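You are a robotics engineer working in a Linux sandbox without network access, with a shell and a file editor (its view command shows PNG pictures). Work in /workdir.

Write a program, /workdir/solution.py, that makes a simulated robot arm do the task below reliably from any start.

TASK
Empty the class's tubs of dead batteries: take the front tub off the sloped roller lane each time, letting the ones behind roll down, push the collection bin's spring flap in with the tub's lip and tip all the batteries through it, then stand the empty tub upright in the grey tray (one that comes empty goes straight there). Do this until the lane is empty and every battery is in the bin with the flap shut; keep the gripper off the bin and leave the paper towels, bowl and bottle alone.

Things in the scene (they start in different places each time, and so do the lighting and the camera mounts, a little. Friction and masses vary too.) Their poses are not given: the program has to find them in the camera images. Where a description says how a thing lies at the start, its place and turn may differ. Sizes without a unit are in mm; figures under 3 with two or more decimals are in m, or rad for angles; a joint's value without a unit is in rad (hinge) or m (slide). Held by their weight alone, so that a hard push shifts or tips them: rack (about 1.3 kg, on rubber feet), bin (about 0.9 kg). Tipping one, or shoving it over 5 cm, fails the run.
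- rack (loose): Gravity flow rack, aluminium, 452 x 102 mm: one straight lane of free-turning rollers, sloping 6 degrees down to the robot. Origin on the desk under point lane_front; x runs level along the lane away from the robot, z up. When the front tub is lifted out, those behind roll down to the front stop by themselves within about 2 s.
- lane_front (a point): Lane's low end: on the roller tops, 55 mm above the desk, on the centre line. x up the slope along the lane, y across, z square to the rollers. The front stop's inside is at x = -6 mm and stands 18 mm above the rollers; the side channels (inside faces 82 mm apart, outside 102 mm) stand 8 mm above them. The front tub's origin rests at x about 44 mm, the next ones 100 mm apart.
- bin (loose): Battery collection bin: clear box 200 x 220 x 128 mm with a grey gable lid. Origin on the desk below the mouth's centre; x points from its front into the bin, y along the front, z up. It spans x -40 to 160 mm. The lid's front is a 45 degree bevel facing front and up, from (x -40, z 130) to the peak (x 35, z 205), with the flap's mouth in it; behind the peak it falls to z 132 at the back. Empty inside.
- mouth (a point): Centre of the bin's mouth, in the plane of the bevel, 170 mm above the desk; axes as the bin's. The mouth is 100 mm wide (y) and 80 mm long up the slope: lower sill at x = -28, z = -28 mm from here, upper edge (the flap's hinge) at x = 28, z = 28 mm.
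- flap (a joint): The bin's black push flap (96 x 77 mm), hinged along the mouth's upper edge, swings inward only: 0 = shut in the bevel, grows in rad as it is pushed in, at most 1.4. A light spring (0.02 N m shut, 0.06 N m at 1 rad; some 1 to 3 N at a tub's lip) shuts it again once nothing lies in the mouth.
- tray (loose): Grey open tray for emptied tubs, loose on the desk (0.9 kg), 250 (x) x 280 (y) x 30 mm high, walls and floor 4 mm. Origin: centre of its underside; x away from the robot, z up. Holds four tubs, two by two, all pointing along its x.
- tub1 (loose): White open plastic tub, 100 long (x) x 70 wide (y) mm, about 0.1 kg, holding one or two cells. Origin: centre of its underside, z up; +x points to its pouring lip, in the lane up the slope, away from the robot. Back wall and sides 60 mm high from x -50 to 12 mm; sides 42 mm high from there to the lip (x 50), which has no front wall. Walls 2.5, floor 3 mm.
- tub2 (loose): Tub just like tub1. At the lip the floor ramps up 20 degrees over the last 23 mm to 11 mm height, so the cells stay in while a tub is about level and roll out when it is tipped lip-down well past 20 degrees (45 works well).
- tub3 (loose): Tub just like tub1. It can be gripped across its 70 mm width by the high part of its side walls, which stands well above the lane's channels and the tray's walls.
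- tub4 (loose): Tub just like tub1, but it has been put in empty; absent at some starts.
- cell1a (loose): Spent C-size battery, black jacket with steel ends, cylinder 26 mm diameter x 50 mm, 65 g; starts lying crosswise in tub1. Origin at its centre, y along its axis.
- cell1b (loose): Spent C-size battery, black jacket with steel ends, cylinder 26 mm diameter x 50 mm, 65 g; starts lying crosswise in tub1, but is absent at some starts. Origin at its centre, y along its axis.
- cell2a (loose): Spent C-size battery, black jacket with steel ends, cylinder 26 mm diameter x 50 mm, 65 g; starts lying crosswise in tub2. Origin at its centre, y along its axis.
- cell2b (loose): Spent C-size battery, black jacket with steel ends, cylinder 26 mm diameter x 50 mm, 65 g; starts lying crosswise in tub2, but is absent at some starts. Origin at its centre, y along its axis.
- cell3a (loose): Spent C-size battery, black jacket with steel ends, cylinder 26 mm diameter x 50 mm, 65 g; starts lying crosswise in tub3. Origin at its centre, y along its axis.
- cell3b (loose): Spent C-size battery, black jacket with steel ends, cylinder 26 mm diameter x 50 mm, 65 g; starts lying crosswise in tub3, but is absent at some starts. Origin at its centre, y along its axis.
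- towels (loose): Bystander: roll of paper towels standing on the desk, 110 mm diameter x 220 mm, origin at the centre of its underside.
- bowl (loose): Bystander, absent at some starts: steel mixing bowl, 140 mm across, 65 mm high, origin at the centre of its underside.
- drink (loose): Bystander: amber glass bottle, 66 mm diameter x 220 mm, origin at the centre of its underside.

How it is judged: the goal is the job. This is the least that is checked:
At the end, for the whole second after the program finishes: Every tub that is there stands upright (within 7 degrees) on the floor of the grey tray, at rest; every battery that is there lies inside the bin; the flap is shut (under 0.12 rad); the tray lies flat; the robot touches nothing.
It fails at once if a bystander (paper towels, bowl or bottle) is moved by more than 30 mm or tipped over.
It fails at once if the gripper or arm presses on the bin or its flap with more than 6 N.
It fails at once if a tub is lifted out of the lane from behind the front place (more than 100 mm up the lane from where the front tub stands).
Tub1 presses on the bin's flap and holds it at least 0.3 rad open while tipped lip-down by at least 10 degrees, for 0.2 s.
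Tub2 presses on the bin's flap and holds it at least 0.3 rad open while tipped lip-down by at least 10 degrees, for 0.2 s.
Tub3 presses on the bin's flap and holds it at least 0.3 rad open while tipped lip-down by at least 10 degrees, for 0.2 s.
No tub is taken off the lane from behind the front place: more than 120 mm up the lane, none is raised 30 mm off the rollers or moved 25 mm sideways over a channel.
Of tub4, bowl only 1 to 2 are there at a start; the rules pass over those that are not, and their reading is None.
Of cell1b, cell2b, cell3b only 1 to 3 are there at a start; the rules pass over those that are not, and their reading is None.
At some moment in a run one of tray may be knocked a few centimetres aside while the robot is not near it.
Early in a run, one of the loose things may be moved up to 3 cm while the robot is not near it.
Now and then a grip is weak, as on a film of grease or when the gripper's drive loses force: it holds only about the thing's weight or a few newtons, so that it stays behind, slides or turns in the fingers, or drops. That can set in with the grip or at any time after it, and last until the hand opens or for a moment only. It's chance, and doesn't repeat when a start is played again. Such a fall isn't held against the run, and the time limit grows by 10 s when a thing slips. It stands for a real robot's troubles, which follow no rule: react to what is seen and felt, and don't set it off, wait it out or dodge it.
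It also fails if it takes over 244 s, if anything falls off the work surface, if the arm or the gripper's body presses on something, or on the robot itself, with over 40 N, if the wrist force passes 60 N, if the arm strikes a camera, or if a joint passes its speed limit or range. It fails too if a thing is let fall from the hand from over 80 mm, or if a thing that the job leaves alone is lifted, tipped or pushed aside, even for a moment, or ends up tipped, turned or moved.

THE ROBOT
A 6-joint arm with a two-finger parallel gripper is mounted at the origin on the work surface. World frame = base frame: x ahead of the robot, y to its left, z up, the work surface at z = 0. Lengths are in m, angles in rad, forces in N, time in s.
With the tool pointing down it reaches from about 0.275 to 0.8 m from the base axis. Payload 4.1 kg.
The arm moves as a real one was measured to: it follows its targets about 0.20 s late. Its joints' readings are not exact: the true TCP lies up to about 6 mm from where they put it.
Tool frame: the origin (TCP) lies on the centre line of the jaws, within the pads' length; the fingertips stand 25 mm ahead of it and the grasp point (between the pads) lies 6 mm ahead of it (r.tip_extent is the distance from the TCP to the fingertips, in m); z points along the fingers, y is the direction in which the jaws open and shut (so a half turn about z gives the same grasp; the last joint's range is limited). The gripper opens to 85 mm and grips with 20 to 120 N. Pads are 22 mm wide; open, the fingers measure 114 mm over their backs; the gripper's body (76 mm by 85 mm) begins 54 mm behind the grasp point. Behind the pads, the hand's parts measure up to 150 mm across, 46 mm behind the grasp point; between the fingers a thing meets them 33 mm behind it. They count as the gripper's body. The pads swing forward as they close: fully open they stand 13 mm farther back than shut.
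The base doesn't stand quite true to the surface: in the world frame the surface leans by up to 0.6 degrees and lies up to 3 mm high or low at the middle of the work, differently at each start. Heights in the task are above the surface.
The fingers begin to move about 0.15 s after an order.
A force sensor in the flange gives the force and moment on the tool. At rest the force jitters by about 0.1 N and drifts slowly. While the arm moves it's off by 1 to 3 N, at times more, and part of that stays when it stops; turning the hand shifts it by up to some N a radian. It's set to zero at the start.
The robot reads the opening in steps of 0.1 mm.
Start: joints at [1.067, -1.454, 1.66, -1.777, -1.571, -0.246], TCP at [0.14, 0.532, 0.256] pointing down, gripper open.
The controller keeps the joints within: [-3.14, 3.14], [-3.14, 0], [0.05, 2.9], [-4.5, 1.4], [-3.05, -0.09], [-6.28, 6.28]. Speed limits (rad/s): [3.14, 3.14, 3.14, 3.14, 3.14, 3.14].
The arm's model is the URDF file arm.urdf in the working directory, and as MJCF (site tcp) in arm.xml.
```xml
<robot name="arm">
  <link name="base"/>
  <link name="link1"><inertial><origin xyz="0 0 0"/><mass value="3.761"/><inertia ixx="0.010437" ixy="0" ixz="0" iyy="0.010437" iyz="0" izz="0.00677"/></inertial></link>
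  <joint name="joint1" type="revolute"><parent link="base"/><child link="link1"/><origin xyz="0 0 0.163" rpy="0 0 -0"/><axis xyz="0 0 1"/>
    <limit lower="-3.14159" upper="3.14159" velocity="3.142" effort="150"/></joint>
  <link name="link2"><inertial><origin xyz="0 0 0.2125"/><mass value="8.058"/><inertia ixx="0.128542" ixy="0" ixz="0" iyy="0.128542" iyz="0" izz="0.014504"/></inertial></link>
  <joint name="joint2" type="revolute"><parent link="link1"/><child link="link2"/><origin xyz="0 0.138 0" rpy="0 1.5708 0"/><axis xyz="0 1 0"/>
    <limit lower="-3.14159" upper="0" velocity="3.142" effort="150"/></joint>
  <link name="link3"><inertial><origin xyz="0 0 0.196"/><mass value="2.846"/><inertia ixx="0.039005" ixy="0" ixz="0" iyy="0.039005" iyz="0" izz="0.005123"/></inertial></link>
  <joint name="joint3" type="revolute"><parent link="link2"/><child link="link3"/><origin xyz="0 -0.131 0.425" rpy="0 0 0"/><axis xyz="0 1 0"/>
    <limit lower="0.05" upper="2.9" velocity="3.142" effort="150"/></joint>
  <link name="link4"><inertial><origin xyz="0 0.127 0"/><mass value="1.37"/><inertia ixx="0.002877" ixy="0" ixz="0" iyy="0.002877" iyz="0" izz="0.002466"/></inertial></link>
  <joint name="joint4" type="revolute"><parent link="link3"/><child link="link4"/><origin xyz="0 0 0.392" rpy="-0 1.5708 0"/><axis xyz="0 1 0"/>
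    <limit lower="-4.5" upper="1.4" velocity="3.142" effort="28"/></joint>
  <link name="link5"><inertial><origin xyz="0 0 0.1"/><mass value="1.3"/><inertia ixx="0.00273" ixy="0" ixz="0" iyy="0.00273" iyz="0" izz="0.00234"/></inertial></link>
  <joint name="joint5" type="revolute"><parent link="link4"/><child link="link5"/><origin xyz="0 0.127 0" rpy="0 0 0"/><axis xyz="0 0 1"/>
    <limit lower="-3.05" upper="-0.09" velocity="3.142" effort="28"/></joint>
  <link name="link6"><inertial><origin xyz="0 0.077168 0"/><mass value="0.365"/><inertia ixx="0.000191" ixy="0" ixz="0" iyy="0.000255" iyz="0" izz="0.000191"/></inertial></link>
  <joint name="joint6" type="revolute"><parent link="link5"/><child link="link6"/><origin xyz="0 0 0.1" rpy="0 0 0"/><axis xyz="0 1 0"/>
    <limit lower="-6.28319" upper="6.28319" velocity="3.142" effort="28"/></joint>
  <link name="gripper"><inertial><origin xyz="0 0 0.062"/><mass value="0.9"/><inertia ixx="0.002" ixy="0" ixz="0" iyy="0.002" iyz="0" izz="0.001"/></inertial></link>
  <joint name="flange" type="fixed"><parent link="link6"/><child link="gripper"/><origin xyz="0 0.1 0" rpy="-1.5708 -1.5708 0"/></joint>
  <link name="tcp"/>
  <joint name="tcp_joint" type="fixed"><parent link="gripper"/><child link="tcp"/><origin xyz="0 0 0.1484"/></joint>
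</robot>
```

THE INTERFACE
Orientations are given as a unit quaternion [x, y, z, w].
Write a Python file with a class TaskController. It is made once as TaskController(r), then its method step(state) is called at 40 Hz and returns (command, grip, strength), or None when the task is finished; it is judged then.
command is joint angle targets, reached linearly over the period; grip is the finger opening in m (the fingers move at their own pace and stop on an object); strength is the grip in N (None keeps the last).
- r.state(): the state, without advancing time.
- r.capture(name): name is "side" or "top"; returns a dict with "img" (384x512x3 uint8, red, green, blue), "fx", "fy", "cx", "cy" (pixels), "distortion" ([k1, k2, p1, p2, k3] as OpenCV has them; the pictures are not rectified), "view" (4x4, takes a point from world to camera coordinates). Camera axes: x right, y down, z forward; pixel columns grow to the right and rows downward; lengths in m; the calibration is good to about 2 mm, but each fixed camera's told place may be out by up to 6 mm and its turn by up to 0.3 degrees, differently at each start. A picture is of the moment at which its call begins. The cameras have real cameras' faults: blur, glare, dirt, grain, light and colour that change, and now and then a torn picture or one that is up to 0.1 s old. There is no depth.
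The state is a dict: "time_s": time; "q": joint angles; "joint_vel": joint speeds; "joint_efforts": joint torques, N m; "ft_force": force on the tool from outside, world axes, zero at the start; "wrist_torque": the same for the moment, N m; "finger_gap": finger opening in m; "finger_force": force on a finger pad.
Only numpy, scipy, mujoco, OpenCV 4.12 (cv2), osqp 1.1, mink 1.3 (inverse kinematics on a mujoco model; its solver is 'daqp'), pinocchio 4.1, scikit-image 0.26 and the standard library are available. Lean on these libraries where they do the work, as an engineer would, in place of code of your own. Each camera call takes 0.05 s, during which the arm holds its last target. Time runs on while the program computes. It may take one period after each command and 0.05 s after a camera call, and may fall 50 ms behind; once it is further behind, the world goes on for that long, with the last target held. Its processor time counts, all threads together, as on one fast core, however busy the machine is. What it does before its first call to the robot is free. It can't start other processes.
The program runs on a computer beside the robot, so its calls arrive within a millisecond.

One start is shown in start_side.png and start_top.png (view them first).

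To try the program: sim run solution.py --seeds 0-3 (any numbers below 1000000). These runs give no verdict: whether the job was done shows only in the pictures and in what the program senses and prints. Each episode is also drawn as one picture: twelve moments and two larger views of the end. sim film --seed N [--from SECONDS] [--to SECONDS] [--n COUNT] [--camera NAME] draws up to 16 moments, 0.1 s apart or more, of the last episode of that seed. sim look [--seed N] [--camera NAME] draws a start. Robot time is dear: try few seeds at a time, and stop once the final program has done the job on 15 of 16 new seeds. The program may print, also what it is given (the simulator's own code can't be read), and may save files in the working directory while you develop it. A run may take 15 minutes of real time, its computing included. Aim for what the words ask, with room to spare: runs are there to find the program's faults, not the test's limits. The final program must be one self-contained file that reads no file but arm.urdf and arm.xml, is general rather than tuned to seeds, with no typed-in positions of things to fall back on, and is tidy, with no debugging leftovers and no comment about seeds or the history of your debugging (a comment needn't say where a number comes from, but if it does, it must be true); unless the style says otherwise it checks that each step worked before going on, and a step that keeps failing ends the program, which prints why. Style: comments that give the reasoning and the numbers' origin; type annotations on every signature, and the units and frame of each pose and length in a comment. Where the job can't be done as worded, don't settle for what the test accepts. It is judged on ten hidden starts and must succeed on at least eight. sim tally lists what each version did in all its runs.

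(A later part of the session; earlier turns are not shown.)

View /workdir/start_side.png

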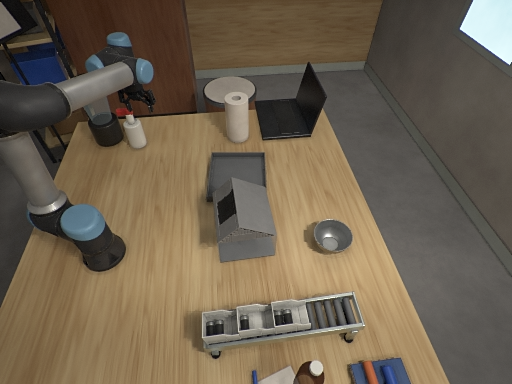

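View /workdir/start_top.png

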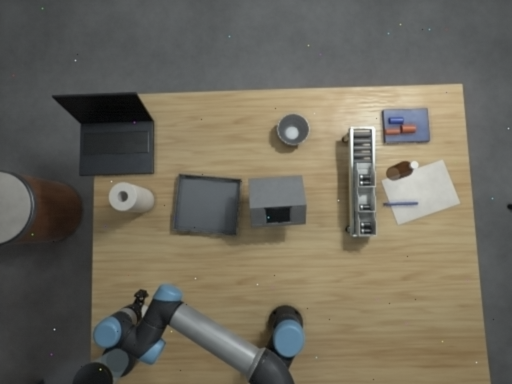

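```bash
cd /workdir; cat > solution.py <<'E'
"""Empty the tubs of a gravity lane into a flap bin and stand them in a tray.

Conventions: lengths are in m and angles in rad unless a comment says mm or degrees. A pose is a
4x4 matrix, in the world frame unless its comment names another. The frames of the things are
those of the task sheet. The hand frame has its origin at the TCP, y along the jaws' travel and z
pointing back up the fingers, so a hand that hangs straight down has no roll or pitch.
"""
from __future__ import annotations

import copy
import itertools
from dataclasses import dataclass, field
from typing import Any, Generator, Sequence

import cv2
import mink
import mujoco
import numpy as np
from numpy.linalg import inv, norm
from scipy.ndimage import uniform_filter1d
from scipy.spatial.transform import Rotation

cv2.setNumThreads(1)

Array = np.ndarray
Numbers = Sequence[float] | Array
Line = Sequence[Numbers]
Steps = Generator[None, None, Any]  # yields once per control period

MM = 1e-3
DEG = np.pi / 180
PERIOD = 1 / 40  # s


class Setback(Exception):
    """A step did not work; the program looks again and retries."""


class Failure(Exception):
    """The job cannot go on."""


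# ---------------------------------------------------------------------------------- geometry


def poses(rows: Array) -> Array:
    """Poses from rows of (x, y, z, roll, pitch, yaw). Positive pitch dips the x axis."""
    out = np.tile(np.eye(4), (len(rows), 1, 1))
    out[:, :3, 3] = rows[:, :3]
    out[:, :3, :3] = Rotation.from_euler("xyz", rows[:, 3:]).as_matrix()
    return out


def pose(x: float = 0, y: float = 0, z: float = 0,
         roll: float = 0, pitch: float = 0, yaw: float = 0) -> Array:
    return poses(np.array([[x, y, z, roll, pitch, yaw]], float))[0]


def coords(frame: Array) -> Array:
    """(x, y, z, roll, pitch, yaw) of a pose."""
    return np.r_[frame[:3, 3], Rotation.from_matrix(frame[:3, :3]).as_euler("xyz")]


def apply(frame: Array, points: Numbers) -> Array:
    return np.asarray(points) @ frame[:3, :3].T + frame[:3, 3]


def lattice(*axes: Numbers) -> Array:
    """Every combination of the axes' values, one to a row."""
    return np.stack(np.meshgrid(*axes, indexing="ij"), -1).reshape(-1, len(axes)).astype(float)


def at_height(frame: Array, z: float) -> Array:
    return pose(z=z - frame[2, 3]) @ frame


def box(low: Numbers, high: Numbers, frame: Array = np.eye(4)) -> Array:
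    """A solid, as the map from the cube [-1, 1]^3 onto it. The corners are in mm in `frame`.

    It is shrunk by 0.5 mm so that it does not hide the edges that lie on its own surface."""
    low, high = np.array(low) * MM, np.array(high) * MM
    return frame @ pose(*(low + high) / 2) @ np.diag([*((high - low) / 2 - 0.5 * MM), 1])


def hidden(points: Array, eye: Array, solids: Sequence[Array]) -> Array:
    """Which points have a solid between them and the eye (slab test)."""
    if not len(solids):
        return np.zeros(len(points), bool)
    to_cube = inv(np.array(solids))
    turn = to_cube[:, :3, :3].transpose(0, 2, 1)
    start, ray = points @ turn + to_cube[:, None, :3, 3], (eye - points) @ turn + 1e-9
    a, b = (-1 - start) / ray, (1 - start) / ray
    return (np.minimum(a, b).max(2).clip(0) < np.maximum(a, b).min(2)).any(0)


# ------------------------------------------------------------------------- models of the things


@dataclass
class Shape:
    """Points along a thing's edges and the solids that can hide them, in the thing's frame."""

    points: Array
    tangents: Array
    is_rim: Array  # the top of a thin white wall, which may show as a bright line
    solids: list[Array]

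    def part(self, which: Array | slice) -> Shape:
        return Shape(self.points[which], self.tangents[which], self.is_rim[which], self.solids)

    def moved(self, frame: Array) -> Shape:
        return Shape(apply(frame, self.points), self.tangents @ frame[:3, :3].T, self.is_rim,
                     [frame @ solid for solid in self.solids])

    def __add__(self, other: Shape) -> Shape:
        return Shape(np.r_[self.points, other.points], np.r_[self.tangents, other.tangents],
                     np.r_[self.is_rim, other.is_rim], self.solids + other.solids)


def wireframe(spacing: float, edges: list[Line], solids: list[Array],
              rims: Sequence[Line] = ()) -> Shape:
    """A shape that is symmetric in y, from the polylines of its +y half (mm)."""
    rows = []
    for index, line in enumerate([*edges, *rims]):
        for a, b in itertools.pairwise(np.array(line, float)):
            count = max(1, round(norm(b - a) / spacing))
            rows += [[*(a + (b - a) * (i + 0.5) / count) * MM, *(b - a) / norm(b - a),
                      index >= len(edges)] for i in range(count)]
    table = np.array(rows)
    half = Shape(table[:, :3], table[:, 3:6], table[:, 6] > 0, solids)
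    return half + half.moved(np.diag([1.0, -1, 1, 1]))


def loop(x0: float, z0: float, x1: float, z1: float, y: float) -> Line:
    """The +y half of a rectangle that runs from (x0, z0) to (x1, z1)."""
    return [(x0, 0, z0), (x0, y, z0), (x1, y, z1), (x1, 0, z1)]


# Sizes in mm from the task sheet. The slope of the tub's wall from x = 12 to 27, the place of the
# rack's ends and the outline of the fingers' linkage were measured in the camera pictures.
TUB = wireframe(
    6, [loop(-50, 0, 50, 0, 35), [(-50, 35, 0), (-50, 35, 60)], [(50, 35, 0), (50, 35, 42)],
        [(50, 0, 11), (50, 32, 11)]],
    [box((-50, 32, 0), (13, 35, 60)), box((13, 32, 0), (19, 35, 51)),
     box((10, 32, 0), (50, 35, 42)), box((-50, 0, 0), (-47, 35, 60)),
     box((-50, -35, 0), (50, 35, 3))],
    rims=[[(-49, 0, 60), (-49, 34, 60), (12, 34, 60), (27, 34, 42), (50, 34, 42)]])
TRAY = wireframe(
    14, [loop(-125, 30, 125, 30, 140), loop(-125, 0, 125, 0, 140), loop(-121, 4, 121, 4, 136)],
    [box((-125, -140, 0), (125, 140, 4)), box((-125, 136, 0), (125, 140, 30)),
     box((-125, -140, 0), (-121, 140, 30)), box((121, -140, 0), (125, 140, 30))])
BIN = wireframe(  # the flap's outline is the clearest feature, so it counts twice
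    12, [loop(-40, 130, 35, 205, 110), [(35, 110, 205), (160, 110, 132), (160, 0, 132)],
         loop(-40, 2, 160, 2, 110), *[loop(-28, 142, 28, 198, 50)] * 2],
    [box((0, -110, -4), (106, 110, 0), pose(-0.040, 0, 0.130, pitch=-45 * DEG)),
     box((0, -110, -4), (145, 110, 0), pose(0.035, 0, 0.205, pitch=30.3 * DEG))])
LANE = pose(z=0.055, pitch=-6 * DEG)  # lane_front in the rack's frame
RACK = wireframe(
    12, [[(-10, 0, 18), (-10, 51, 18)], [(442, 0, 18), (442, 51, 18)],
         [(-10, 51, 8), (442, 51, 8)], [(-6, 41, 8), (438, 41, 8)]],
    [box((-10, 41, -25), (442, 51, 8)), box((-10, -41, -25), (442, 41, 0))]).moved(LANE)
OPEN_FINGERS = wireframe(  # hand frame; the half of the outline that faces -x
    4, [[(-11, 42.5, 14), (-11, 42.5, -12), (-11, 49, -12)],
        [(-7, 49, -9), (-7, 56, -9), (-7, 56, 12)],
        [(-13, 60, 24), (-13, 74, 24), (-13, 69, 56)]], [])
HAND_SOLIDS = [  # hand frame, jaws on a tub: fingers, linkage, body
    box((-12, 35, -19), (12, 50, 22)), box((-12, -50, -19), (12, -35, 22)),
    box((-20, -70, 22), (20, 70, 75)), box((-40, -43, 48), (40, 43, 150))]
LINK_SOLIDS = {  # in each link's frame, generous: they only decide which edges not to look for
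    "link1": box((-75, -75, -163), (75, 75, 75)), "link2": box((-62, -70, -62), (62, 70, 487)),
    "link3": box((-48, -55, -60), (48, 55, 437)), "link4": box((-44, -60, -44), (44, 127, 44)),
    "link5": box((-44, -44, -60), (44, 44, 100)), "link6": box((-44, -60, -44), (44, 100, 44))}


def lane_place(index: int) -> Array:
    """Where the tub that is `index` places behind the front one rests, in the rack's frame."""
    return LANE @ pose(0.044 + 0.1 * index)


def loaded_rack(count: int) -> Shape:
    return sum((TUB.part(TUB.is_rim).moved(lane_place(i)) for i in range(count)), RACK)


# ------------------------------------------------------------------------------------- vision


class View:
    """One undistorted picture, with maps of how edge-like each pixel is and in which direction.

    Directions are kept as doubled angles, so that an edge's polarity does not matter and clutter
    cancels when a map is blurred. Working on logarithms takes out exposure and white balance."""

    def __init__(self, shot: dict[str, Any]) -> None:
        lens = np.array([[shot["fx"], 0, shot["cx"]], [0, shot["fy"], shot["cy"]], [0, 0, 1]])
        image = cv2.undistort(np.float32(shot["img"]), lens, np.array(shot["distortion"]))
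        self.matrix = lens @ np.array(shot["view"])[:3]  # world -> pixels
        self.eye = inv(shot["view"])[:3, 3]
        log = np.log(image + 12)  # the offset keeps the grain of black parts from dominating
        self.light = log.mean(2)
        self.warmth = log[..., 0] - log[..., 2]  # high on wood, low on grey and white things

        step = 0j
        for channel in (self.light, 2 * self.warmth):
            smooth = cv2.GaussianBlur(channel, (0, 0), 0.6) / 32
            step = step + (cv2.Scharr(smooth, -1, 1, 0) + 1j * cv2.Scharr(smooth, -1, 0, 1)) ** 2
        size = np.sqrt(abs(step)) + 1e-6
        step /= size * (size + 0.08)  # saturates, so a few strong edges cannot outvote the rest
        # The top-hat keeps thin bright lines and drops the bright side of a plain step.
        lines = cv2.morphologyEx(self.light, cv2.MORPH_TOPHAT, np.ones((4, 4), np.uint8))
        lines = cv2.GaussianBlur(cv2.morphologyEx(self.light, cv2.MORPH_TOPHAT,
                                                  np.ones((3, 3), np.uint8)), (0, 0), 0.6)
        xx, yy, xy = (cv2.Sobel(lines, -1, *order) / 4 for order in ((2, 0), (0, 2), (1, 1)))
        ridge = (yy - xx - 2j * xy) * (xx + yy < 0)
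        ridge /= abs(ridge) + 0.04
        maps = np.dstack([step.real, step.imag, ridge.real, ridge.imag]).astype(np.float32)
        self.fine, self.coarse = (cv2.GaussianBlur(maps, (0, 0), blur) for blur in (0.5, 1.3))

    def shifted(self, shift: Array) -> View:
        """This view corrected for showing everything displaced by `shift` (world)."""
        other = copy.copy(self)
        other.matrix, other.eye = self.matrix @ pose(*shift), self.eye - shift
        return other

    def project(self, points: Array) -> Array:
        pixels = points @ self.matrix[:, :3].T + self.matrix[:, 3]
        return (pixels[..., :2] / pixels[..., 2:]).astype(np.float32)

    def sample(self, image: Array, points: Array) -> Array:
        """The image's values where the world points are seen."""
        return cv2.remap(image, self.project(points.reshape(-1, 1, 3)), None, cv2.INTER_LINEAR,
                         borderMode=cv2.BORDER_REPLICATE).reshape(points.shape[:-1])

    def visible(self, shape: Shape, frame: Array, solids: list[Array]) -> Shape:
        placed = shape.moved(frame)
        return shape.part(~hidden(placed.points, self.eye, placed.solids + solids))

    def support(self, shape: Shape, frames: Array, coarse: bool) -> Array:
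        """For each candidate pose, the summed evidence (-1 to 1 a point) for the shape's edges."""
        if not len(shape.points):
            return np.zeros(len(frames))
        matrices = (self.matrix @ frames).astype(np.float32)
        at = matrices[:, :, :3] @ np.float32(shape.points.T) + matrices[:, :, 3:]
        along = matrices[:, :, :3] @ np.float32(shape.tangents.T)
        u, v = at[:, 0] / at[:, 2], at[:, 1] / at[:, 2]
        du, dv = along[:, 0] - u * along[:, 2], along[:, 1] - v * along[:, 2]
        length = du * du + dv * dv + 1e-9
        cos2, sin2 = (dv * dv - du * du) / length, -2 * du * dv / length
        seen = cv2.remap(self.coarse if coarse else self.fine, u, v, cv2.INTER_LINEAR)
        step = seen[..., 0] * cos2 + seen[..., 1] * sin2
        ridge = seen[..., 2] * cos2 + seen[..., 3] * sin2
        return np.where(shape.is_rim, 0.5 * step + 0.8 * ridge, step).sum(1)


def agreement(views: Sequence[View], parts: Sequence[Shape], frames: Array,
              coarse: bool = False) -> Array:
    """Mean evidence per visible point for each pose; a mostly hidden thing cannot score high."""
    chunks = np.array_split(frames, 1 + len(frames) // 500)
    total = sum(np.concatenate([view.support(part, chunk, coarse) for chunk in chunks])
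                for view, part in zip(views, parts))
    return total / max(25, sum(len(part.points) for part in parts))


def polish(views: Sequence[View], shape: Shape, frame: Array, step: Numbers,
           solids: list[Array]) -> tuple[Array, float]:
    """Pattern search from `frame` along those of its own coordinates whose step is not 0."""
    parts = [view.visible(shape, frame, solids) for view in views]
    pattern = lattice(*[(0, -size, size) if size else (0,) for size in step])
    for scale in (0.6, 0.5, 0.4, 0.3, 0.2, 0.1, 0.05):
        frames = frame @ poses(pattern * scale)
        scores = agreement(views, parts, frames)
        frame = frames[scores.argmax()]
    return frame, float(scores.max())


def best_of(views: Sequence[View], shape: Shape, frames: Array, scores: Array, step: Numbers,
            solids: list[Array], tries: int) -> tuple[Array, float]:
    """Polish several well-scored poses that lie apart, since parallel edges give false peaks."""
    results = []
    corners = frames[:, :3] @ np.array([[0.05, 0, 0, 1], [-0.05, 0, 0, 1]]).T
    while len(results) < tries and np.isfinite(scores).any():
        best = scores.argmax()
        results.append(polish(views, shape, frames[best], step, solids))
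        close = norm(corners - corners[best], axis=1).max(1) < 1.9 * max(step[:3])
        scores = np.where(close, -np.inf, scores)
    return max(results, key=lambda result: result[1])


def fit(views: Sequence[View], shape: Shape, guess: Array, span: Numbers, step: Numbers,
        solids: list[Array], tries: int = 4) -> tuple[Array, float]:
    """Best pose within `span` of the guess (x, y, z, roll, pitch, yaw in its frame), and score."""
    axes = [np.linspace(-s, s, 2 * round(s / d) + 1) if d else (0,) for s, d in zip(span, step)]
    frames = guess @ poses(lattice(*axes))
    stride = slice(None, None, 1 + len(frames) // 20000)  # wide searches make do with fewer points
    parts = [view.visible(shape, guess, solids).part(stride) for view in views]
    return best_of(views, shape, frames, agreement(views, parts, frames, True), step, solids, tries)


def flat(shift: float, turn: float) -> tuple[float, ...]:
    """A span or step for a thing that stays flat on what it stands on."""
    return shift, shift, 0, 0, 0, turn


def darkness_inside(views: Sequence[View], tub: Array, solids: list[Array]) -> float:
    """How much darker (log units) the darkest crosswise strip of a tub is than its bright ones."""
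    strips = lattice(np.arange(-36, 40, 4), np.arange(-12, 13, 6), (24,)) * MM  # tub frame
    points, contrasts = apply(tub, strips), []
    for view in views:
        seen = ~hidden(points, view.eye, solids + TUB.moved(tub).solids).reshape(-1, 5)
        usable = seen.sum(1) >= 3
        if usable.mean() > 0.8:
            light = (view.sample(view.light, points).reshape(-1, 5) * seen).sum(1)
            light = light[usable] / seen.sum(1)[usable]
            contrasts.append(np.percentile(light, 80) - light.min())
    return float(np.mean(contrasts)) if contrasts else np.nan


@dataclass
class Fixture:
    """The rack, bin or tray: its pose, and how far each camera shows things near it displaced."""

    name: str
    shape: Shape
    pose: Array
    shifts: Array = field(default_factory=lambda: np.zeros((2, 3)))  # side, top; world

    def local(self, views: Sequence[View]) -> list[View]:
        return [view.shifted(shift) for view, shift in zip(views, self.shifts)]

    def solids(self) -> list[Array]:
        return self.shape.moved(self.pose).solids

    def track(self, views: Sequence[View], solids: list[Array]) -> None:
        """Follow a knock of some centimetres."""
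        found, score = fit(self.local(views), self.shape, self.pose, flat(0.06, 0.25),
                           flat(0.006, 0.05), solids)
        trace(self.name, coords(inv(self.pose) @ found) * 1000, score)
        if score < FIXTURE_SCORE:
            raise Setback(f"the {self.name} cannot be made out")
        self.pose = found

    def reconcile(self, views: Sequence[View], side_shift: Array, desk: float,
                  top_weight: float, solids: list[Array]) -> None:
        """Fit in each camera alone, and set the shifts so that both agree on one pose."""
        side, top = (coords(fit([view], self.shape, at_height(self.pose, desk), flat(0.024, 0.03),
                                flat(0.004, 0.015), solids)[0])
                     for view in (views[0].shifted(side_shift), views[1]))
        agreed = side + top_weight * (top - side)
        agreed[5] = (side[5] + top[5]) / 2
        self.pose = pose(*agreed)
        self.shifts = np.array([side[:3] + side_shift, top[:3]]) - agreed[:3]
        trace(self.name, agreed * 1000, self.shifts.ravel() * 1000)


FIXTURE_SCORE = 0.25
TUB_SCORE = 0.25
CELL_DARKNESS = 0.6


def trace(*what: Any) -> None:
    pass


# ---------------------------------------------------------------------------------------- arm

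TOOL = pose(roll=np.pi)  # the tool frame in the hand frame, and the other way round
OPEN = 0.085
JOINT_SPEED = 1.6  # rad/s, half the limit
ELBOW_RANGE = (0.3, 2.72)  # nearly stretched; folded as at the stated least reach of 0.275 m


class Arm:
    """Kinematics and guarded motion. The moves are generators that set `target` each period."""

    def __init__(self) -> None:
        self.model = mujoco.MjModel.from_xml_path("arm.xml")
        self.config = mink.Configuration(self.model)
        self.task = mink.FrameTask("tcp", "site", position_cost=1.0, orientation_cost=0.3)
        self.state: dict[str, Array] = {}
        self.target = np.zeros(6)  # joint angles
        self.aim = np.zeros(6)  # coordinates of the commanded hand pose, yaw unwrapped
        self.opening, self.strength = OPEN, 60.0
        self.held_width: float | None = None  # of the thing that should be between the pads

    def sense(self, state: dict[str, Any]) -> None:
        first = not self.state
        self.state = {key: np.array(value) for key, value in state.items()}
        if first:
            self.target, self.aim = self.state["q"], coords(self.hand())

    def hand(self, joints: Array | None = None) -> Array:
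        """The hand's pose at these joint angles, by default the measured ones."""
        self.config.update(self.state["q"] if joints is None else joints)
        return self.config.get_transform_frame_to_world("tcp", "site").as_matrix() @ TOOL

    def solids(self) -> list[Array]:
        hand = self.hand()
        return [hand @ solid for solid in HAND_SOLIDS] + [
            self.config.get_transform_frame_to_world(link, "body").as_matrix() @ solid
            for link, solid in LINK_SOLIDS.items()]

    def solve(self, goal: Array) -> tuple[list[Array], Array]:
        raise NotImplementedError

    def plan(self, goals: Sequence[Array]) -> tuple[Array, Array] | None:
        """Hand coordinates and joint angles along straight legs; None if out of reach."""
        path, joints = [self.aim], [self.target]
        for goal in goals:
            start, end = path[-1], coords(goal)
            # Turn the shorter way, unless that would wind the wrist up.
            end[5] = min((yaw for yaw in end[5] + 2 * np.pi * np.arange(-1, 2) if abs(yaw) < 4),
                         key=lambda yaw: abs(yaw - start[5]))
            count = 1 + int(max(norm((end - start)[:3]) / 0.02, norm((end - start)[3:]) / 0.08))
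            path += list(np.linspace(start, end, count + 1)[1:])
        self.config.update(self.target)
        for frame in poses(np.array(path[1:])):
            if not self.converge(frame, 8):
                return None
            joints.append(self.config.q.copy())
        return np.array(path), np.array(joints)

    def converge(self, frame: Array, iterations: int) -> bool:
        self.task.set_target(mink.SE3.from_matrix(frame @ TOOL))
        for _ in range(iterations):
            change = mink.solve_ik(self.config, [self.task], 1.0, "daqp", damping=1e-6)
            self.config.integrate_inplace(change / max(1, abs(change).max() / 0.4), 1.0)
            if abs(change).max() < 2e-3:
                return bool(norm(self.task.compute_error(self.config)) < 1e-3)
        return False

    def ease(self, frame: Array) -> float:
        """How far (rad) the elbow stays inside its range at this hand pose; negative if not."""
        bearing = np.arctan2(frame[1, 3], frame[0, 3]) - 0.3
        self.config.update(np.array([bearing, -1.45, 1.7, -1.8, -np.pi / 2,
                                     bearing - coords(frame)[5] - np.pi / 2]))
        if not self.converge(frame, 25):
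            return -1.0
        elbow = self.config.q[2]
        return float(min(elbow - ELBOW_RANGE[0], ELBOW_RANGE[1] - elbow))

    def wait(self, seconds: float) -> Steps:
        for _ in range(round(seconds / PERIOD)):
            yield
            self.check_hold()

    def check_hold(self) -> None:
        if self.held_width and self.state["finger_gap"] < self.held_width - 0.005:
            self.held_width = None
            raise Setback("the load slipped out of the fingers")

    def feel(self, *goals: Array, speed: float, turn: float = 1.2, limit: float = 4.0,
             settle: float = 0.3) -> Steps:
        """Move through the hand poses until the force changes by `limit` (N).

        Returns the hand's pose at that contact, or None if there was none."""
        planned = self.plan(goals)
        if planned is None:
            raise Setback("a move is out of the arm's reach")
        legs, joint_legs = (np.diff(rows, axis=0) for rows in planned)
        times = np.r_[0, np.cumsum(1e-6 + np.max([
            norm(legs[:, :3], axis=1) / speed, norm(legs[:, 3:], axis=1) / turn,
            abs(joint_legs).max(1) / JOINT_SPEED], axis=0))]
        # Two moving averages bound acceleration and jerk; slow moves need hardly any.
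        half = 5 if speed > 0.1 else 2
        ticks = np.arange(-2 * half, times[-1] / PERIOD + 2 * half + 1) * PERIOD
        rows = np.array([np.interp(ticks, times, column) for column in np.hstack(planned).T]).T
        for _ in range(2):
            rows = uniform_filter1d(rows, 2 * half + 1, axis=0, mode="nearest")
        rest_force = self.state["ft_force"]
        for row in [*rows, *[rows[-1]] * round(settle / PERIOD)]:
            self.aim, self.target = row[:6], row[6:]
            yield
            self.check_hold()
            if norm(self.state["ft_force"] - rest_force) > limit:
                # The target leads the arm by 0.2 s: pull it back to where the arm is.
                contact, yaw = self.hand(), self.aim[5]
                self.target, self.aim = self.state["q"], coords(contact)
                self.aim[5] = np.unwrap([yaw, self.aim[5]])[1]
                yield from self.wait(0.15)
                return contact
        return None

    def move(self, *goals: Array, speed: float = 0.4, turn: float = 1.2,
             settle: float = 0.3) -> Steps:
        """A move on which nothing should be met; 15 N is well above the sensor's error."""
        contact = yield from self.feel(*goals, speed=speed, turn=turn, limit=15, settle=settle)
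        if contact is not None:
            raise Setback("the hand ran into something")

    def grip(self, width: float) -> Steps:
        """Close on a thing of this width and check that it is there."""
        self.opening = width - 0.012
        yield from self.wait(0.55)
        gap, force = self.state["finger_gap"], self.state["finger_force"]
        if abs(gap - width) > 0.004 or force < self.strength / 3:
            raise Setback(f"no firm grip ({gap / MM:.0f} mm, {force:.0f} N)")
        self.held_width = width

    def release(self, opening: float = OPEN) -> Steps:
        self.held_width, self.opening = None, opening
        yield from self.wait(0.45)


# ---------------------------------------------------------------------------------------- job

TUB_WIDTH = 0.070
TRAVEL_HEIGHT = 0.195  # of the TCP over the desk: a held tub clears the tubs in lane and tray
TRAY_FLOOR = 0.004
MAX_SETBACKS = 8


def grasp(lean: float) -> Array:
    """The hand's pose in a tub's frame, leaning back from the lip by `lean`.

    The pads are over the centre of mass of a loaded tub, so that it has little cause to turn. They
    sit higher with more lean, which keeps the linkage (27 mm behind the TCP) off the rim."""
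    return pose(-0.017, 0, 0.043 + 0.011 * abs(lean), pitch=-lean)


def lip_at(x: float, z: float, tilt: float) -> Array:
    """A tub's pose in the bin's frame, from its lip's place (mm from the mouth's centre) and its
    lip-down tilt (degrees)."""
    return pose(x * MM, 0, 0.170 + z * MM, pitch=tilt * DEG) @ pose(-0.050, 0, -0.011)


# The tub goes in level, 11 mm over the sill, and tips only once its lip is inside. It is the top
# corners of the side walls, 31 mm above the lip, that hold the flap, so the cells' way out is
# 31 mm times the cosine of the angle between flap and tub. At 62 degrees that passes their 26 mm
# from x = -2 on, with under 2 N on the flap; at 45 degrees it takes enough to slide the bin.
# From x = 8 on the walls meet the upper edge of the mouth.
STAND_OFF = lip_at(-65, -5, -5)
ENTRY = lip_at(-6, -6, 0)
TIPPING = [lip_at(-5, -14, 25), lip_at(-5, -16, 62)]
POURING = lip_at(5, -16, 62)

# Tub poses in the tray's frame, far row first: 12 mm between the rows, 15 mm to the end walls.
SLOTS = [pose(x, y, TRAY_FLOOR) for x in (0.056, -0.056) for y in (0.060, -0.060)]


class TaskController:
    def __init__(self, r: Any) -> None:
        self.robot = r
        self.arm = Arm()
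        self.job = self.run()
        self.desk = 0.0  # world z of the desk at the rack, by the joints' readings
        self.tub_count = self.in_lane = 0
        self.in_tray: list[Array] = []  # tub poses in the tray's frame
        self.hold = np.eye(4)  # the hand's pose in the held tub's frame
        self.bin_error = np.zeros(3)  # seen minus expected place of a tub held before the bin

    def step(self, state: dict[str, Any]) -> tuple[Array, float, float] | None:
        self.arm.sense(state)
        try:
            next(self.job)
        except StopIteration:
            return None
        except (Failure, Setback) as reason:
            print(f"Stopped: {reason}.")
            return None
        return self.arm.target, self.arm.opening, self.arm.strength

    def run(self) -> Steps:
        yield from self.calibrate()
        setbacks = 0
        while True:
            try:
                if (yield from self.do_next()):
                    print("Done: the lane is empty and every tub stands empty in the tray.")
                    return
            except Setback as reason:
                setbacks += 1
                print(f"{self.arm.state['time_s']:.0f} s: {reason}.")
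                if setbacks > MAX_SETBACKS:
                    raise Failure(f"too many setbacks, the last: {reason}") from None
                yield from self.recover()

    def do_next(self) -> Steps:
        """Look at the scene and do the most pressing thing; True when nothing is left to do."""
        yield from self.travel(self.lookout())
        views = self.look()
        front = self.survey_lane(views)
        self.survey_tray(views)
        if self.in_lane + len(self.in_tray) < self.tub_count:
            raise Failure("a tub is missing")
        for index, place in enumerate(self.in_tray):
            tub = self.tray.pose @ place
            if self.holds_cells(self.tray.local(views), tub):
                del self.in_tray[index]
                yield from self.process(tub, True)
                return False
        if front is not None:
            yield from self.process(front, self.holds_cells(self.rack.local(views), front))
        return front is None

    # -- looking

    def look(self) -> list[View]:
        return [View(self.robot.capture(name)) for name in ("side", "top")]

    def blockers(self, but: Fixture | None = None) -> list[Array]:
        """Everything that can hide an edge."""
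        return self.arm.solids() + [
            solid for thing in (self.rack, self.bin, self.tray) if thing is not but
            for solid in thing.solids()]

    def lookout(self) -> Array:
        """A hand pose just before the lane from which the arm hides neither it nor the tray."""
        return self.rack.pose @ pose(-0.07, 0, TRAVEL_HEIGHT)

    def find_fixtures(self, views: list[View]) -> None:
        """Search the arm's reach for the rack, bin and tray, which face the robot."""
        found, solids = [], []
        for name, shape in (("rack", loaded_rack(3)), ("bin", BIN), ("tray", TRAY)):
            frame, score = fit(views, shape, pose(0.5), (0.26, 0.62, 0, 0, 0, 0.5),
                               flat(0.01, 0.07), solids, tries=8)
            trace(name, coords(frame) * 1000, score)
            if score < FIXTURE_SCORE:
                raise Failure(f"the {name} was not found")
            found.append(Fixture(name, shape, frame))
            solids = solids + found[-1].solids()
        self.rack, self.bin, self.tray = found
        # A row of tubs looks much the same one place further on.
        if self.tub_in_lane(views[:1], -1, [], 0.02)[1] > TUB_SCORE:
            self.rack.pose = self.rack.pose @ pose(-0.1 * np.cos(6 * DEG))

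    def calibrate(self) -> Steps:
        """Tie the cameras to the arm: together they can be out by more than the 7 mm that the
        open fingers have to spare beside a tub."""
        self.start_views = self.look()
        self.find_fixtures(self.start_views)
        arm = self.arm
        # Show the side camera the open fingers broadside, high above the fixtures.
        yield from arm.move(pose(0.31, 0.25, 0.30, yaw=1.5), pose(0.28, -0.17, 0.28, yaw=1.9))
        for _ in range(3):
            side, hand = View(self.robot.capture("side")), arm.hand()
            seen, score = fit([side], OPEN_FINGERS, hand, flat(0.021, 0), flat(0.003, 0), [])
            if score > 0.3:
                break
        else:
            raise Failure("the side camera does not see the fingers")
        sight = (hand[:3, 3] - side.eye) / norm(hand[:3, 3] - side.eye)
        shift = (seen - hand)[:3, 3]
        shift -= sight * (shift @ sight)  # one picture says nothing about depth
        trace("fingers", shift * 1000, score)

        # Feel for the desk before the lane. Its lean and height and the joints' errors add up to
        # less than 15 mm; at 6 mm/s the arm's lag presses with about 20 N.
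        arm.opening = 0.0
        spot = self.rack.pose @ pose(-0.1, 0, self.robot.tip_extent)
        yield from arm.move(at_height(spot, 0.17), pose(z=0.015) @ spot, turn=2.0)
        contact = yield from arm.feel(pose(z=-0.015) @ spot, speed=0.006)
        if contact is None:
            raise Failure("the fingers did not meet the desk")
        self.desk = contact[2, 3] - self.robot.tip_extent
        trace("desk", self.desk * 1000)
        yield from arm.move(at_height(spot, 0.1), settle=0)
        arm.opening = OPEN

        # The side camera is now true at the rack; further off, both cameras have an equal say.
        for thing, top_weight in ((self.rack, 0.0), (self.bin, 0.5), (self.tray, 0.5)):
            others = [solid for other in (self.rack, self.bin) if other is not thing
                      for solid in other.solids()]
            thing.reconcile(self.start_views, shift, self.desk, top_weight, others)
        views = self.rack.local(self.start_views)
        self.tub_count = self.in_lane = sum(
            self.tub_in_lane(views, i, [], 0.008)[1] > TUB_SCORE for i in range(4))

    def tub_in_lane(self, views: list[View], index: int, solids: list[Array],
                    span: float) -> tuple[Array, float]:
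        result = fit(views, TUB.part(TUB.is_rim), self.rack.pose @ lane_place(index),
                     flat(span, 0.08), flat(0.004, 0.04), solids, tries=2)
        trace("lane", index, coords(inv(self.rack.pose @ lane_place(index)) @ result[0]) * 1000,
              result[1])
        return result

    def survey_lane(self, views: list[View]) -> Array | None:
        """Update the rack's pose and the count of its tubs; the front tub's pose, if any."""
        solids = self.arm.solids()
        self.rack.shape = loaded_rack(max(self.in_lane - 1, 0))
        self.rack.track(views, solids)
        local = self.rack.local(views)
        fits = [self.tub_in_lane(local, i, solids, 0.008) for i in range(4)]
        present = [score > TUB_SCORE for _, score in fits]
        self.in_lane = sum(present)
        self.rack.shape = loaded_rack(self.in_lane)
        if self.in_lane and not present[0]:
            raise Setback("no tub stands at the front stop")
        # The sharper side camera, which was tied to the fingers, has the last word.
        return polish(local[:1], TUB.part(TUB.is_rim), fits[0][0], flat(0.003, 0.02),
                      solids)[0] if self.in_lane else None

    def survey_tray(self, views: list[View]) -> None:
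        """Update the poses of the tray and its tubs, and forget those that are not there."""
        solids = self.blockers(but=self.tray)
        tubs = [TUB.moved(self.tray.pose @ place).solids for place in self.in_tray]
        self.tray.track(views, solids + sum(tubs, []))
        found = []
        for index, place in enumerate(self.in_tray):
            others = sum(tubs[:index] + tubs[index + 1:], solids + self.tray.solids())
            tub, score = fit(self.tray.local(views), TUB, self.tray.pose @ place,
                             flat(0.024, 0.2), flat(0.004, 0.1), others)
            trace("in tray", coords(inv(self.tray.pose) @ tub) * 1000, score)
            if score > TUB_SCORE:
                found.append(inv(self.tray.pose) @ tub)
        self.in_tray = found

    def holds_cells(self, views: list[View], tub: Array) -> bool:
        darkness = darkness_inside(views, tub, self.arm.solids())
        trace("darkness", darkness)
        return not darkness < CELL_DARKNESS

    def held_tub(self, views: list[View], span: float) -> tuple[Array, float]:
        """Near the bin: how far the held tub is from where it should be (world), and its turn
        about the jaws' axis."""
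        expected = pose(*self.bin_error) @ self.arm.hand() @ inv(self.hold)
        tub, score = fit(self.bin.local(views), TUB, expected, (span, 0.012, span, 0, 0.4, 0),
                         (0.004, 0.004, 0.004, 0, 0.1, 0), self.blockers())
        offset, turn = (tub - expected)[:3, 3], coords(inv(expected) @ tub)[4]
        trace("held", offset * 1000, turn / DEG, score)
        if score < TUB_SCORE:
            raise Setback("the held tub cannot be made out")
        if abs(turn) > 7 * DEG or norm(offset) > 0.016:
            self.hold = inv(tub) @ expected @ self.hold
            raise Setback("the tub has shifted in the fingers")
        return offset, turn

    # -- moving

    def travel(self, goal: Array, *then: Array, speed: float = 0.4) -> Steps:
        """Go to a hand pose at travelling height, round the front of the bin."""
        here = pose(*self.arm.aim)
        height = self.desk + TRAVEL_HEIGHT
        route = [at_height(here, height)] if here[2, 3] < height - 0.03 else []
        ends = [apply(inv(self.bin.pose), frame[:3, 3]) for frame in (here, goal)]
        sides = [np.sign(y) * (abs(y) > 0.12) for _, y, _ in ends]
        for (x, _, _), side in zip(ends, sides):
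            # 0.13 before the mouth a held tub's lip clears the bin's front by 25 mm, and
            # 0.21 beside it the fingers clear its side by 50 mm.
            if sides[0] != sides[1] and side and x > -0.13:
                corner = here.copy()
                corner[:3, 3] = apply(self.bin.pose, (-0.13, 0.21 * side, TRAVEL_HEIGHT))
                route.append(corner)
        yield from self.arm.move(*route, goal, *then, speed=speed, turn=1.6)

    def process(self, tub: Array, loaded: bool) -> Steps:
        """Take a tub to the bin, tip it if it holds cells, and stand it in the tray."""
        yield from self.pick(tub, self.pouring_lean() if loaded else 5 * DEG)
        yield from self.travel(self.before_bin(STAND_OFF), speed=0.35)
        views = self.look()
        self.bin.track(views, self.blockers(but=self.bin))
        self.bin_error += self.held_tub(views, 0.02)[0]
        if loaded:
            yield from self.pour()
            views = self.look()
            self.held_tub(views, 0.02)
            self.bin.track(views, self.blockers(but=self.bin))
        yield from self.stow(views)

    def before_bin(self, tub: Array) -> Array:
        """The hand pose that brings the held tub to a pose in the bin's frame."""
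        return pose(*-self.bin_error) @ self.bin.pose @ tub @ self.hold

    def pouring_lean(self) -> float:
        """The least lean of the grasp with which the tipped hand is still within reach."""
        for lean in np.arange(10, 36, 5) * DEG:
            if self.arm.ease(self.bin.pose @ pose(0.01) @ POURING @ grasp(lean)) > 0.1:
                return lean
        raise Failure("the bin is out of reach")

    def pick(self, tub: Array, lean: float) -> Steps:
        """Grip a tub and lift it clear, square to its floor."""
        arm, self.hold = self.arm, grasp(lean)
        trace("pick", coords(tub) * 1000, lean / DEG)

        def above(height: float) -> Array:
            return tub @ pose(z=height) @ self.hold

        arm.opening = OPEN
        yield from self.travel(at_height(above(0.08), self.desk + TRAVEL_HEIGHT), above(0.042))
        # Slowly while the fingertips pass the rim, on which they would land if the pose were off.
        if (yield from arm.feel(above(0.024), speed=0.016, settle=0)) is not None:
            raise Setback("a finger landed on the tub")
        contact = yield from arm.feel(above(0), speed=0.04)
        if contact is not None:
            raise Setback("the fingers did not get down beside the tub")
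        yield from arm.grip(TUB_WIDTH)
        yield from arm.move(above(0.075), speed=0.11, settle=0)

    def pour(self) -> Steps:
        arm = self.arm
        yield from arm.move(self.before_bin(STAND_OFF), self.before_bin(ENTRY), speed=0.08,
                            settle=0)
        yield from arm.move(*map(self.before_bin, TIPPING), speed=0.08, turn=0.7)
        # The last millimetres matter, so measure again now that the tub is tipped.
        offset, _ = self.held_tub(self.look(), 0.012)
        yield from arm.feel(pose(-offset[0]) @ self.before_bin(POURING), speed=0.012, limit=5)
        yield from arm.wait(0.6)
        yield from arm.move(*map(self.before_bin, [*TIPPING[::-1], ENTRY, STAND_OFF]),
                            speed=0.11, turn=0.9)

    def free_slot(self) -> Array:
        """The held tub's goal in the tray's frame."""
        for slot in SLOTS:
            if all(norm((place - slot)[:2, 3]) > 0.06 for place in self.in_tray):
                turned = slot @ pose(yaw=np.pi)
                if self.arm.ease(self.tray.pose @ slot @ self.hold) > 0:
                    return slot
                return turned
        raise Failure("the tray has no room left")

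    def stow(self, views: list[View]) -> Steps:
        arm = self.arm
        self.survey_tray(views)
        slot = self.free_slot()

        def above(height: float) -> Array:
            return self.tray.pose @ slot @ pose(z=height) @ self.hold

        yield from self.travel(at_height(above(0), self.desk + TRAVEL_HEIGHT))
        tubs = [solid for place in self.in_tray for solid in TUB.moved(self.tray.pose @ place).solids]
        self.tray.track(self.look(), self.blockers(but=self.tray) + tubs)
        yield from arm.move(above(0.08), above(0.016), speed=0.15, settle=0.1)
        contact = yield from arm.feel(above(-0.016), speed=0.014)
        if contact is None:
            raise Setback("the tub did not meet the tray's floor")
        trace("floor", (contact - above(0))[2, 3] * 1000)
        yield from arm.release()
        self.in_tray.append(slot)
        yield from arm.move(pose(z=0.05) @ contact, speed=0.15, settle=0)

    def recover(self) -> Steps:
        if self.arm.held_width:
            yield from self.travel(self.before_bin(STAND_OFF))
            yield from self.stow(self.look())
        else:
            yield from self.arm.release()
            yield from self.arm.move(pose(z=0.05) @ pose(*self.arm.aim), speed=0.1)
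E
cat > dev/wrap.py <<'E'

# ---- development wrapper
import pickle as _pk, hashlib as _hl, os as _os
np.set_printoptions(suppress=True, precision=1, linewidth=200)
_Base = TaskController
class _R:
    def __init__(s, r, o): s.r, s.o, s.tip_extent = r, o, r.tip_extent
    def capture(s, n):
        d = s.r.capture(n)
        if s.o.f is None:
            h = _hl.md5(np.asarray(d['view']).tobytes()).hexdigest()[:6]; print('id', h)
            s.o.f = open(f'/workdir/data/run_{h}.pkl', 'wb', buffering=0)
        s.o.f.write(_pk.dumps(('pic', n, d, s.o.arm.state, {k: v for k, v in vars(s.o).items() if k in ('desk','in_tray','hold','bin_error','in_lane')}, {k:(getattr(s.o,k).pose,getattr(s.o,k).shifts) for k in ('rack','bin','tray') if hasattr(s.o,k)})))
        return d
class TaskController(_Base):
    def __init__(s, r):
        global trace
        s.f = None; super().__init__(_R(r, s))
        def trace(*w):
            fmt = lambda a: a if isinstance(a, str) else ('[' + ' '.join('%.1f' % x for x in a if x != 0) + ']' if np.ndim(a) else '%.2f' % a)
            if s.f: s.f.write(_pk.dumps(('txt', '%.1f ' % s.arm.state['time_s'] + ' '.join(map(fmt, w)))))
    def step(s, st):
        o = super().step(st)
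        if s.f: s.f.write(_pk.dumps(('st', s.arm.state, s.arm.aim, s.arm.opening, s.arm.held_width)))
        return o
E
cat > dev/lib.py <<'E'
import pickle,sys; sys.path.insert(0,'/workdir')
def load(h):
    out=[]
    with open(f'/workdir/data/run_{h}.pkl','rb') as f:
        while True:
            try: out.append(pickle.load(f))
            except Exception: return out
if __name__=='__main__':
    for h in sys.argv[1:]:
        print('==',h)
        for r in load(h):
            if r[0]=='txt': print(r[1])
E
cat > dev/off.py <<'E'
# offline check of the start perception on the recorded starts
import sys,pickle,glob,os,time; sys.path.insert(0,'/workdir')
import solution as S; from solution import *
L=[]; S.trace=lambda *w: L.append(w)
for f in sorted(glob.glob('data/start_*.pkl'),key=os.path.getmtime):
    d=pickle.load(open(f,'rb')); L.clear(); t=time.process_time()
    V=[View(d[c][1]) for c in ('side','top')]; c=TaskController(None); c.find_fixtures(V); t=time.process_time()-t
    s=' '.join('%s %.0f,%.0f %.2f'%(w[0],w[1][0],w[1][1],w[2]) for w in L[:3])+' | -1: %.2f'%L[3][3]
    c.rack.reconcile(V,np.zeros(3),0,0,[]); v=c.rack.local(V); F=[c.tub_in_lane(v,i,[],.008) for i in range(4)]
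    print(f[11:17],s,'lane',[round(a[1],2) for a in F],'dark',[round(darkness_inside(v,a[0],[]),2) for a in F],'%.1fs'%t)
for f in glob.glob('data/fing_*'):
    d=pickle.load(open(f,'rb'))[1]['f']; T,s=fit([View(d['side'][0])],OPEN_FINGERS,d['T'],flat(.021,0),flat(.003,0),[]); print(f,(T-d['T'])[:3,3]*1000,s)
E
export OMP_NUM_THREADS=1 OPENBLAS_NUM_THREADS=1; python dev/off.py
```

```text
47b0dc rack 316,-296 0.54 bin 453,394 0.50 tray 413,95 0.64 | -1: 0.11 lane [0.64, 0.58, 0.56, 0.5] dark [0.87, 0.99, 1.15, 0.1] 3.2s
5bba26 rack 396,-315 0.60 bin 508,412 0.56 tray 528,106 0.67 | -1: 0.14 lane [0.62, 0.6, 0.57, 0.51] dark [1.01, 1.4, 1.23, 0.21] 4.3s
e87869 rack 445,-212 0.42 bin 560,388 0.44 tray 599,34 0.60 | -1: 0.08 lane [0.65, 0.59, 0.57, 0.12] dark [1.04, 0.97, 1.21, 0.4] 3.3s
08e5c6 rack 346,-321 0.58 bin 439,282 0.63 tray 501,-89 0.67 | -1: 0.13 lane [0.62, 0.6, 0.58, 0.5] dark [1.12, 1.09, 1.2, 0.21] 3.3s
565652 rack 379,-229 0.55 bin 556,411 0.56 tray 491,76 0.65 | -1: 0.16 lane [0.54, 0.48, 0.5, 0.5] dark [1.48, 1.44, 1.53, 0.59] 5.9s
e195e4 rack 348,-316 0.50 bin 452,103 0.55 tray 389,408 0.62 | -1: 0.10 lane [0.6, 0.53, 0.54, 0.48] dark [1.17, 1.08, 1.01, 0.17] 5.8s
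84231c rack 345,-319 0.48 bin 443,52 0.52 tray 483,364 0.64 | -1: 0.18 lane [0.48, 0.49, 0.48, 0.43] dark [1.37, 1.34, 1.41, 0.45] 4.6s
7a01da rack 358,-339 0.47 bin 496,-99 0.59 tray 428,219 0.63 | -1: 0.10 lane [0.46, 0.48, 0.43, 0.46] dark [1.05, 1.26, 1.25, 0.68] 3.4s
d721f6 rack 404,-225 0.57 bin 520,366 0.57 tray 476,63 0.68 | -1: 0.12 lane [0.63, 0.6, 0.58, 0.43] dark [0.82, 0.82, 0.61, 0.15] 3.6s
d8808b rack 440,-238 0.54 bin 562,7 0.48 tray 494,319 0.56 | -1: 0.09 lane [0.56, 0.56, 0.6, 0.52] dark [1.11, 0.84, 0.74, 0.15] 4.4s
2183a2 rack 341,-327 0.53 bin 425,383 0.51 tray 435,42 0.60 | -1: 0.08 lane [0.59, 0.56, 0.57, 0.49] dark [1.1, 0.98, 1.06, 0.17] 3.2s
eea4ed rack 388,-205 0.52 bin 446,377 0.51 tray 476,25 0.59 | -1: 0.11 lane [0.52, 0.57, 0.57, 0.51] dark [0.73, 0.97, 0.97, 0.21] 4.4s
96d87a rack 301,-302 0.53 bin 469,381 0.53 tray 429,92 0.62 | -1: 0.10 lane [0.53, 0.51, 0.49, 0.44] dark [1.13, 0.92, 0.97, 0.22] 3.0s
b7c470 rack 328,-351 0.44 bin 464,-98 0.51 tray 426,204 0.62 | -1: 0.15 lane [0.38, 0.39, 0.39, 0.39] dark [0.74, 0.86, 1.13, 0.52] 3.5s
8b55d0 rack 415,-247 0.49 bin 458,348 0.56 tray 552,-12 0.62 | -1: 0.11 lane [0.56, 0.48, 0.47, 0.43] dark [1.15, 1.18, 0.99, 0.12] 4.6s
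233547 rack 398,-219 0.48 bin 490,51 0.55 tray 475,410 0.58 | -1: 0.08 lane [0.56, 0.62, 0.57, 0.44] dark [0.73, 0.76, 0.74, 0.15] 5.5s
29bdb4 rack 430,-220 0.48 bin 562,36 0.55 tray 560,345 0.61 | -1: 0.12 lane [0.63, 0.57, 0.56, 0.44] dark [1.01, 1.06, 1.09, 0.1] 5.4s
52c3d7 rack 350,-335 0.46 bin 418,36 0.54 tray 435,384 0.64 | -1: 0.14 lane [0.48, 0.55, 0.54, 0.48] dark [0.54, 0.91, 1.05, 0.23] 5.9s
b864f8 rack 413,-226 0.52 bin 566,-3 0.54 tray 578,353 0.64 | -1: 0.11 lane [0.56, 0.49, 0.45, 0.46] dark [1.14, 1.18, 1.21, 0.41] 5.0s
e3ce14 rack 436,-196 0.47 bin 514,-3 0.58 tray 529,380 0.62 | -1: 0.10 lane [0.59, 0.52, 0.54, 0.42] dark [1.16, 1.18, 1.19, 0.11] 3.4s
data/fing_e87869.pkl [ 2.64928017e-01  9.91576084e+00 -3.30522977e-04] 0.5518964529037476
data/fing_5bba26.pkl [ 4.45661252e+00  1.43556123e+01 -4.28728847e-04] 0.543269693851471
data/fing_08e5c6.pkl [ 1.44259492e+00  1.11096318e+01 -3.56310573e-04] 0.559177815914154
data/fing_47b0dc.pkl [-3.88454573e+00  1.32555763e+01 -4.93662277e-04] 0.5211161375045776
```

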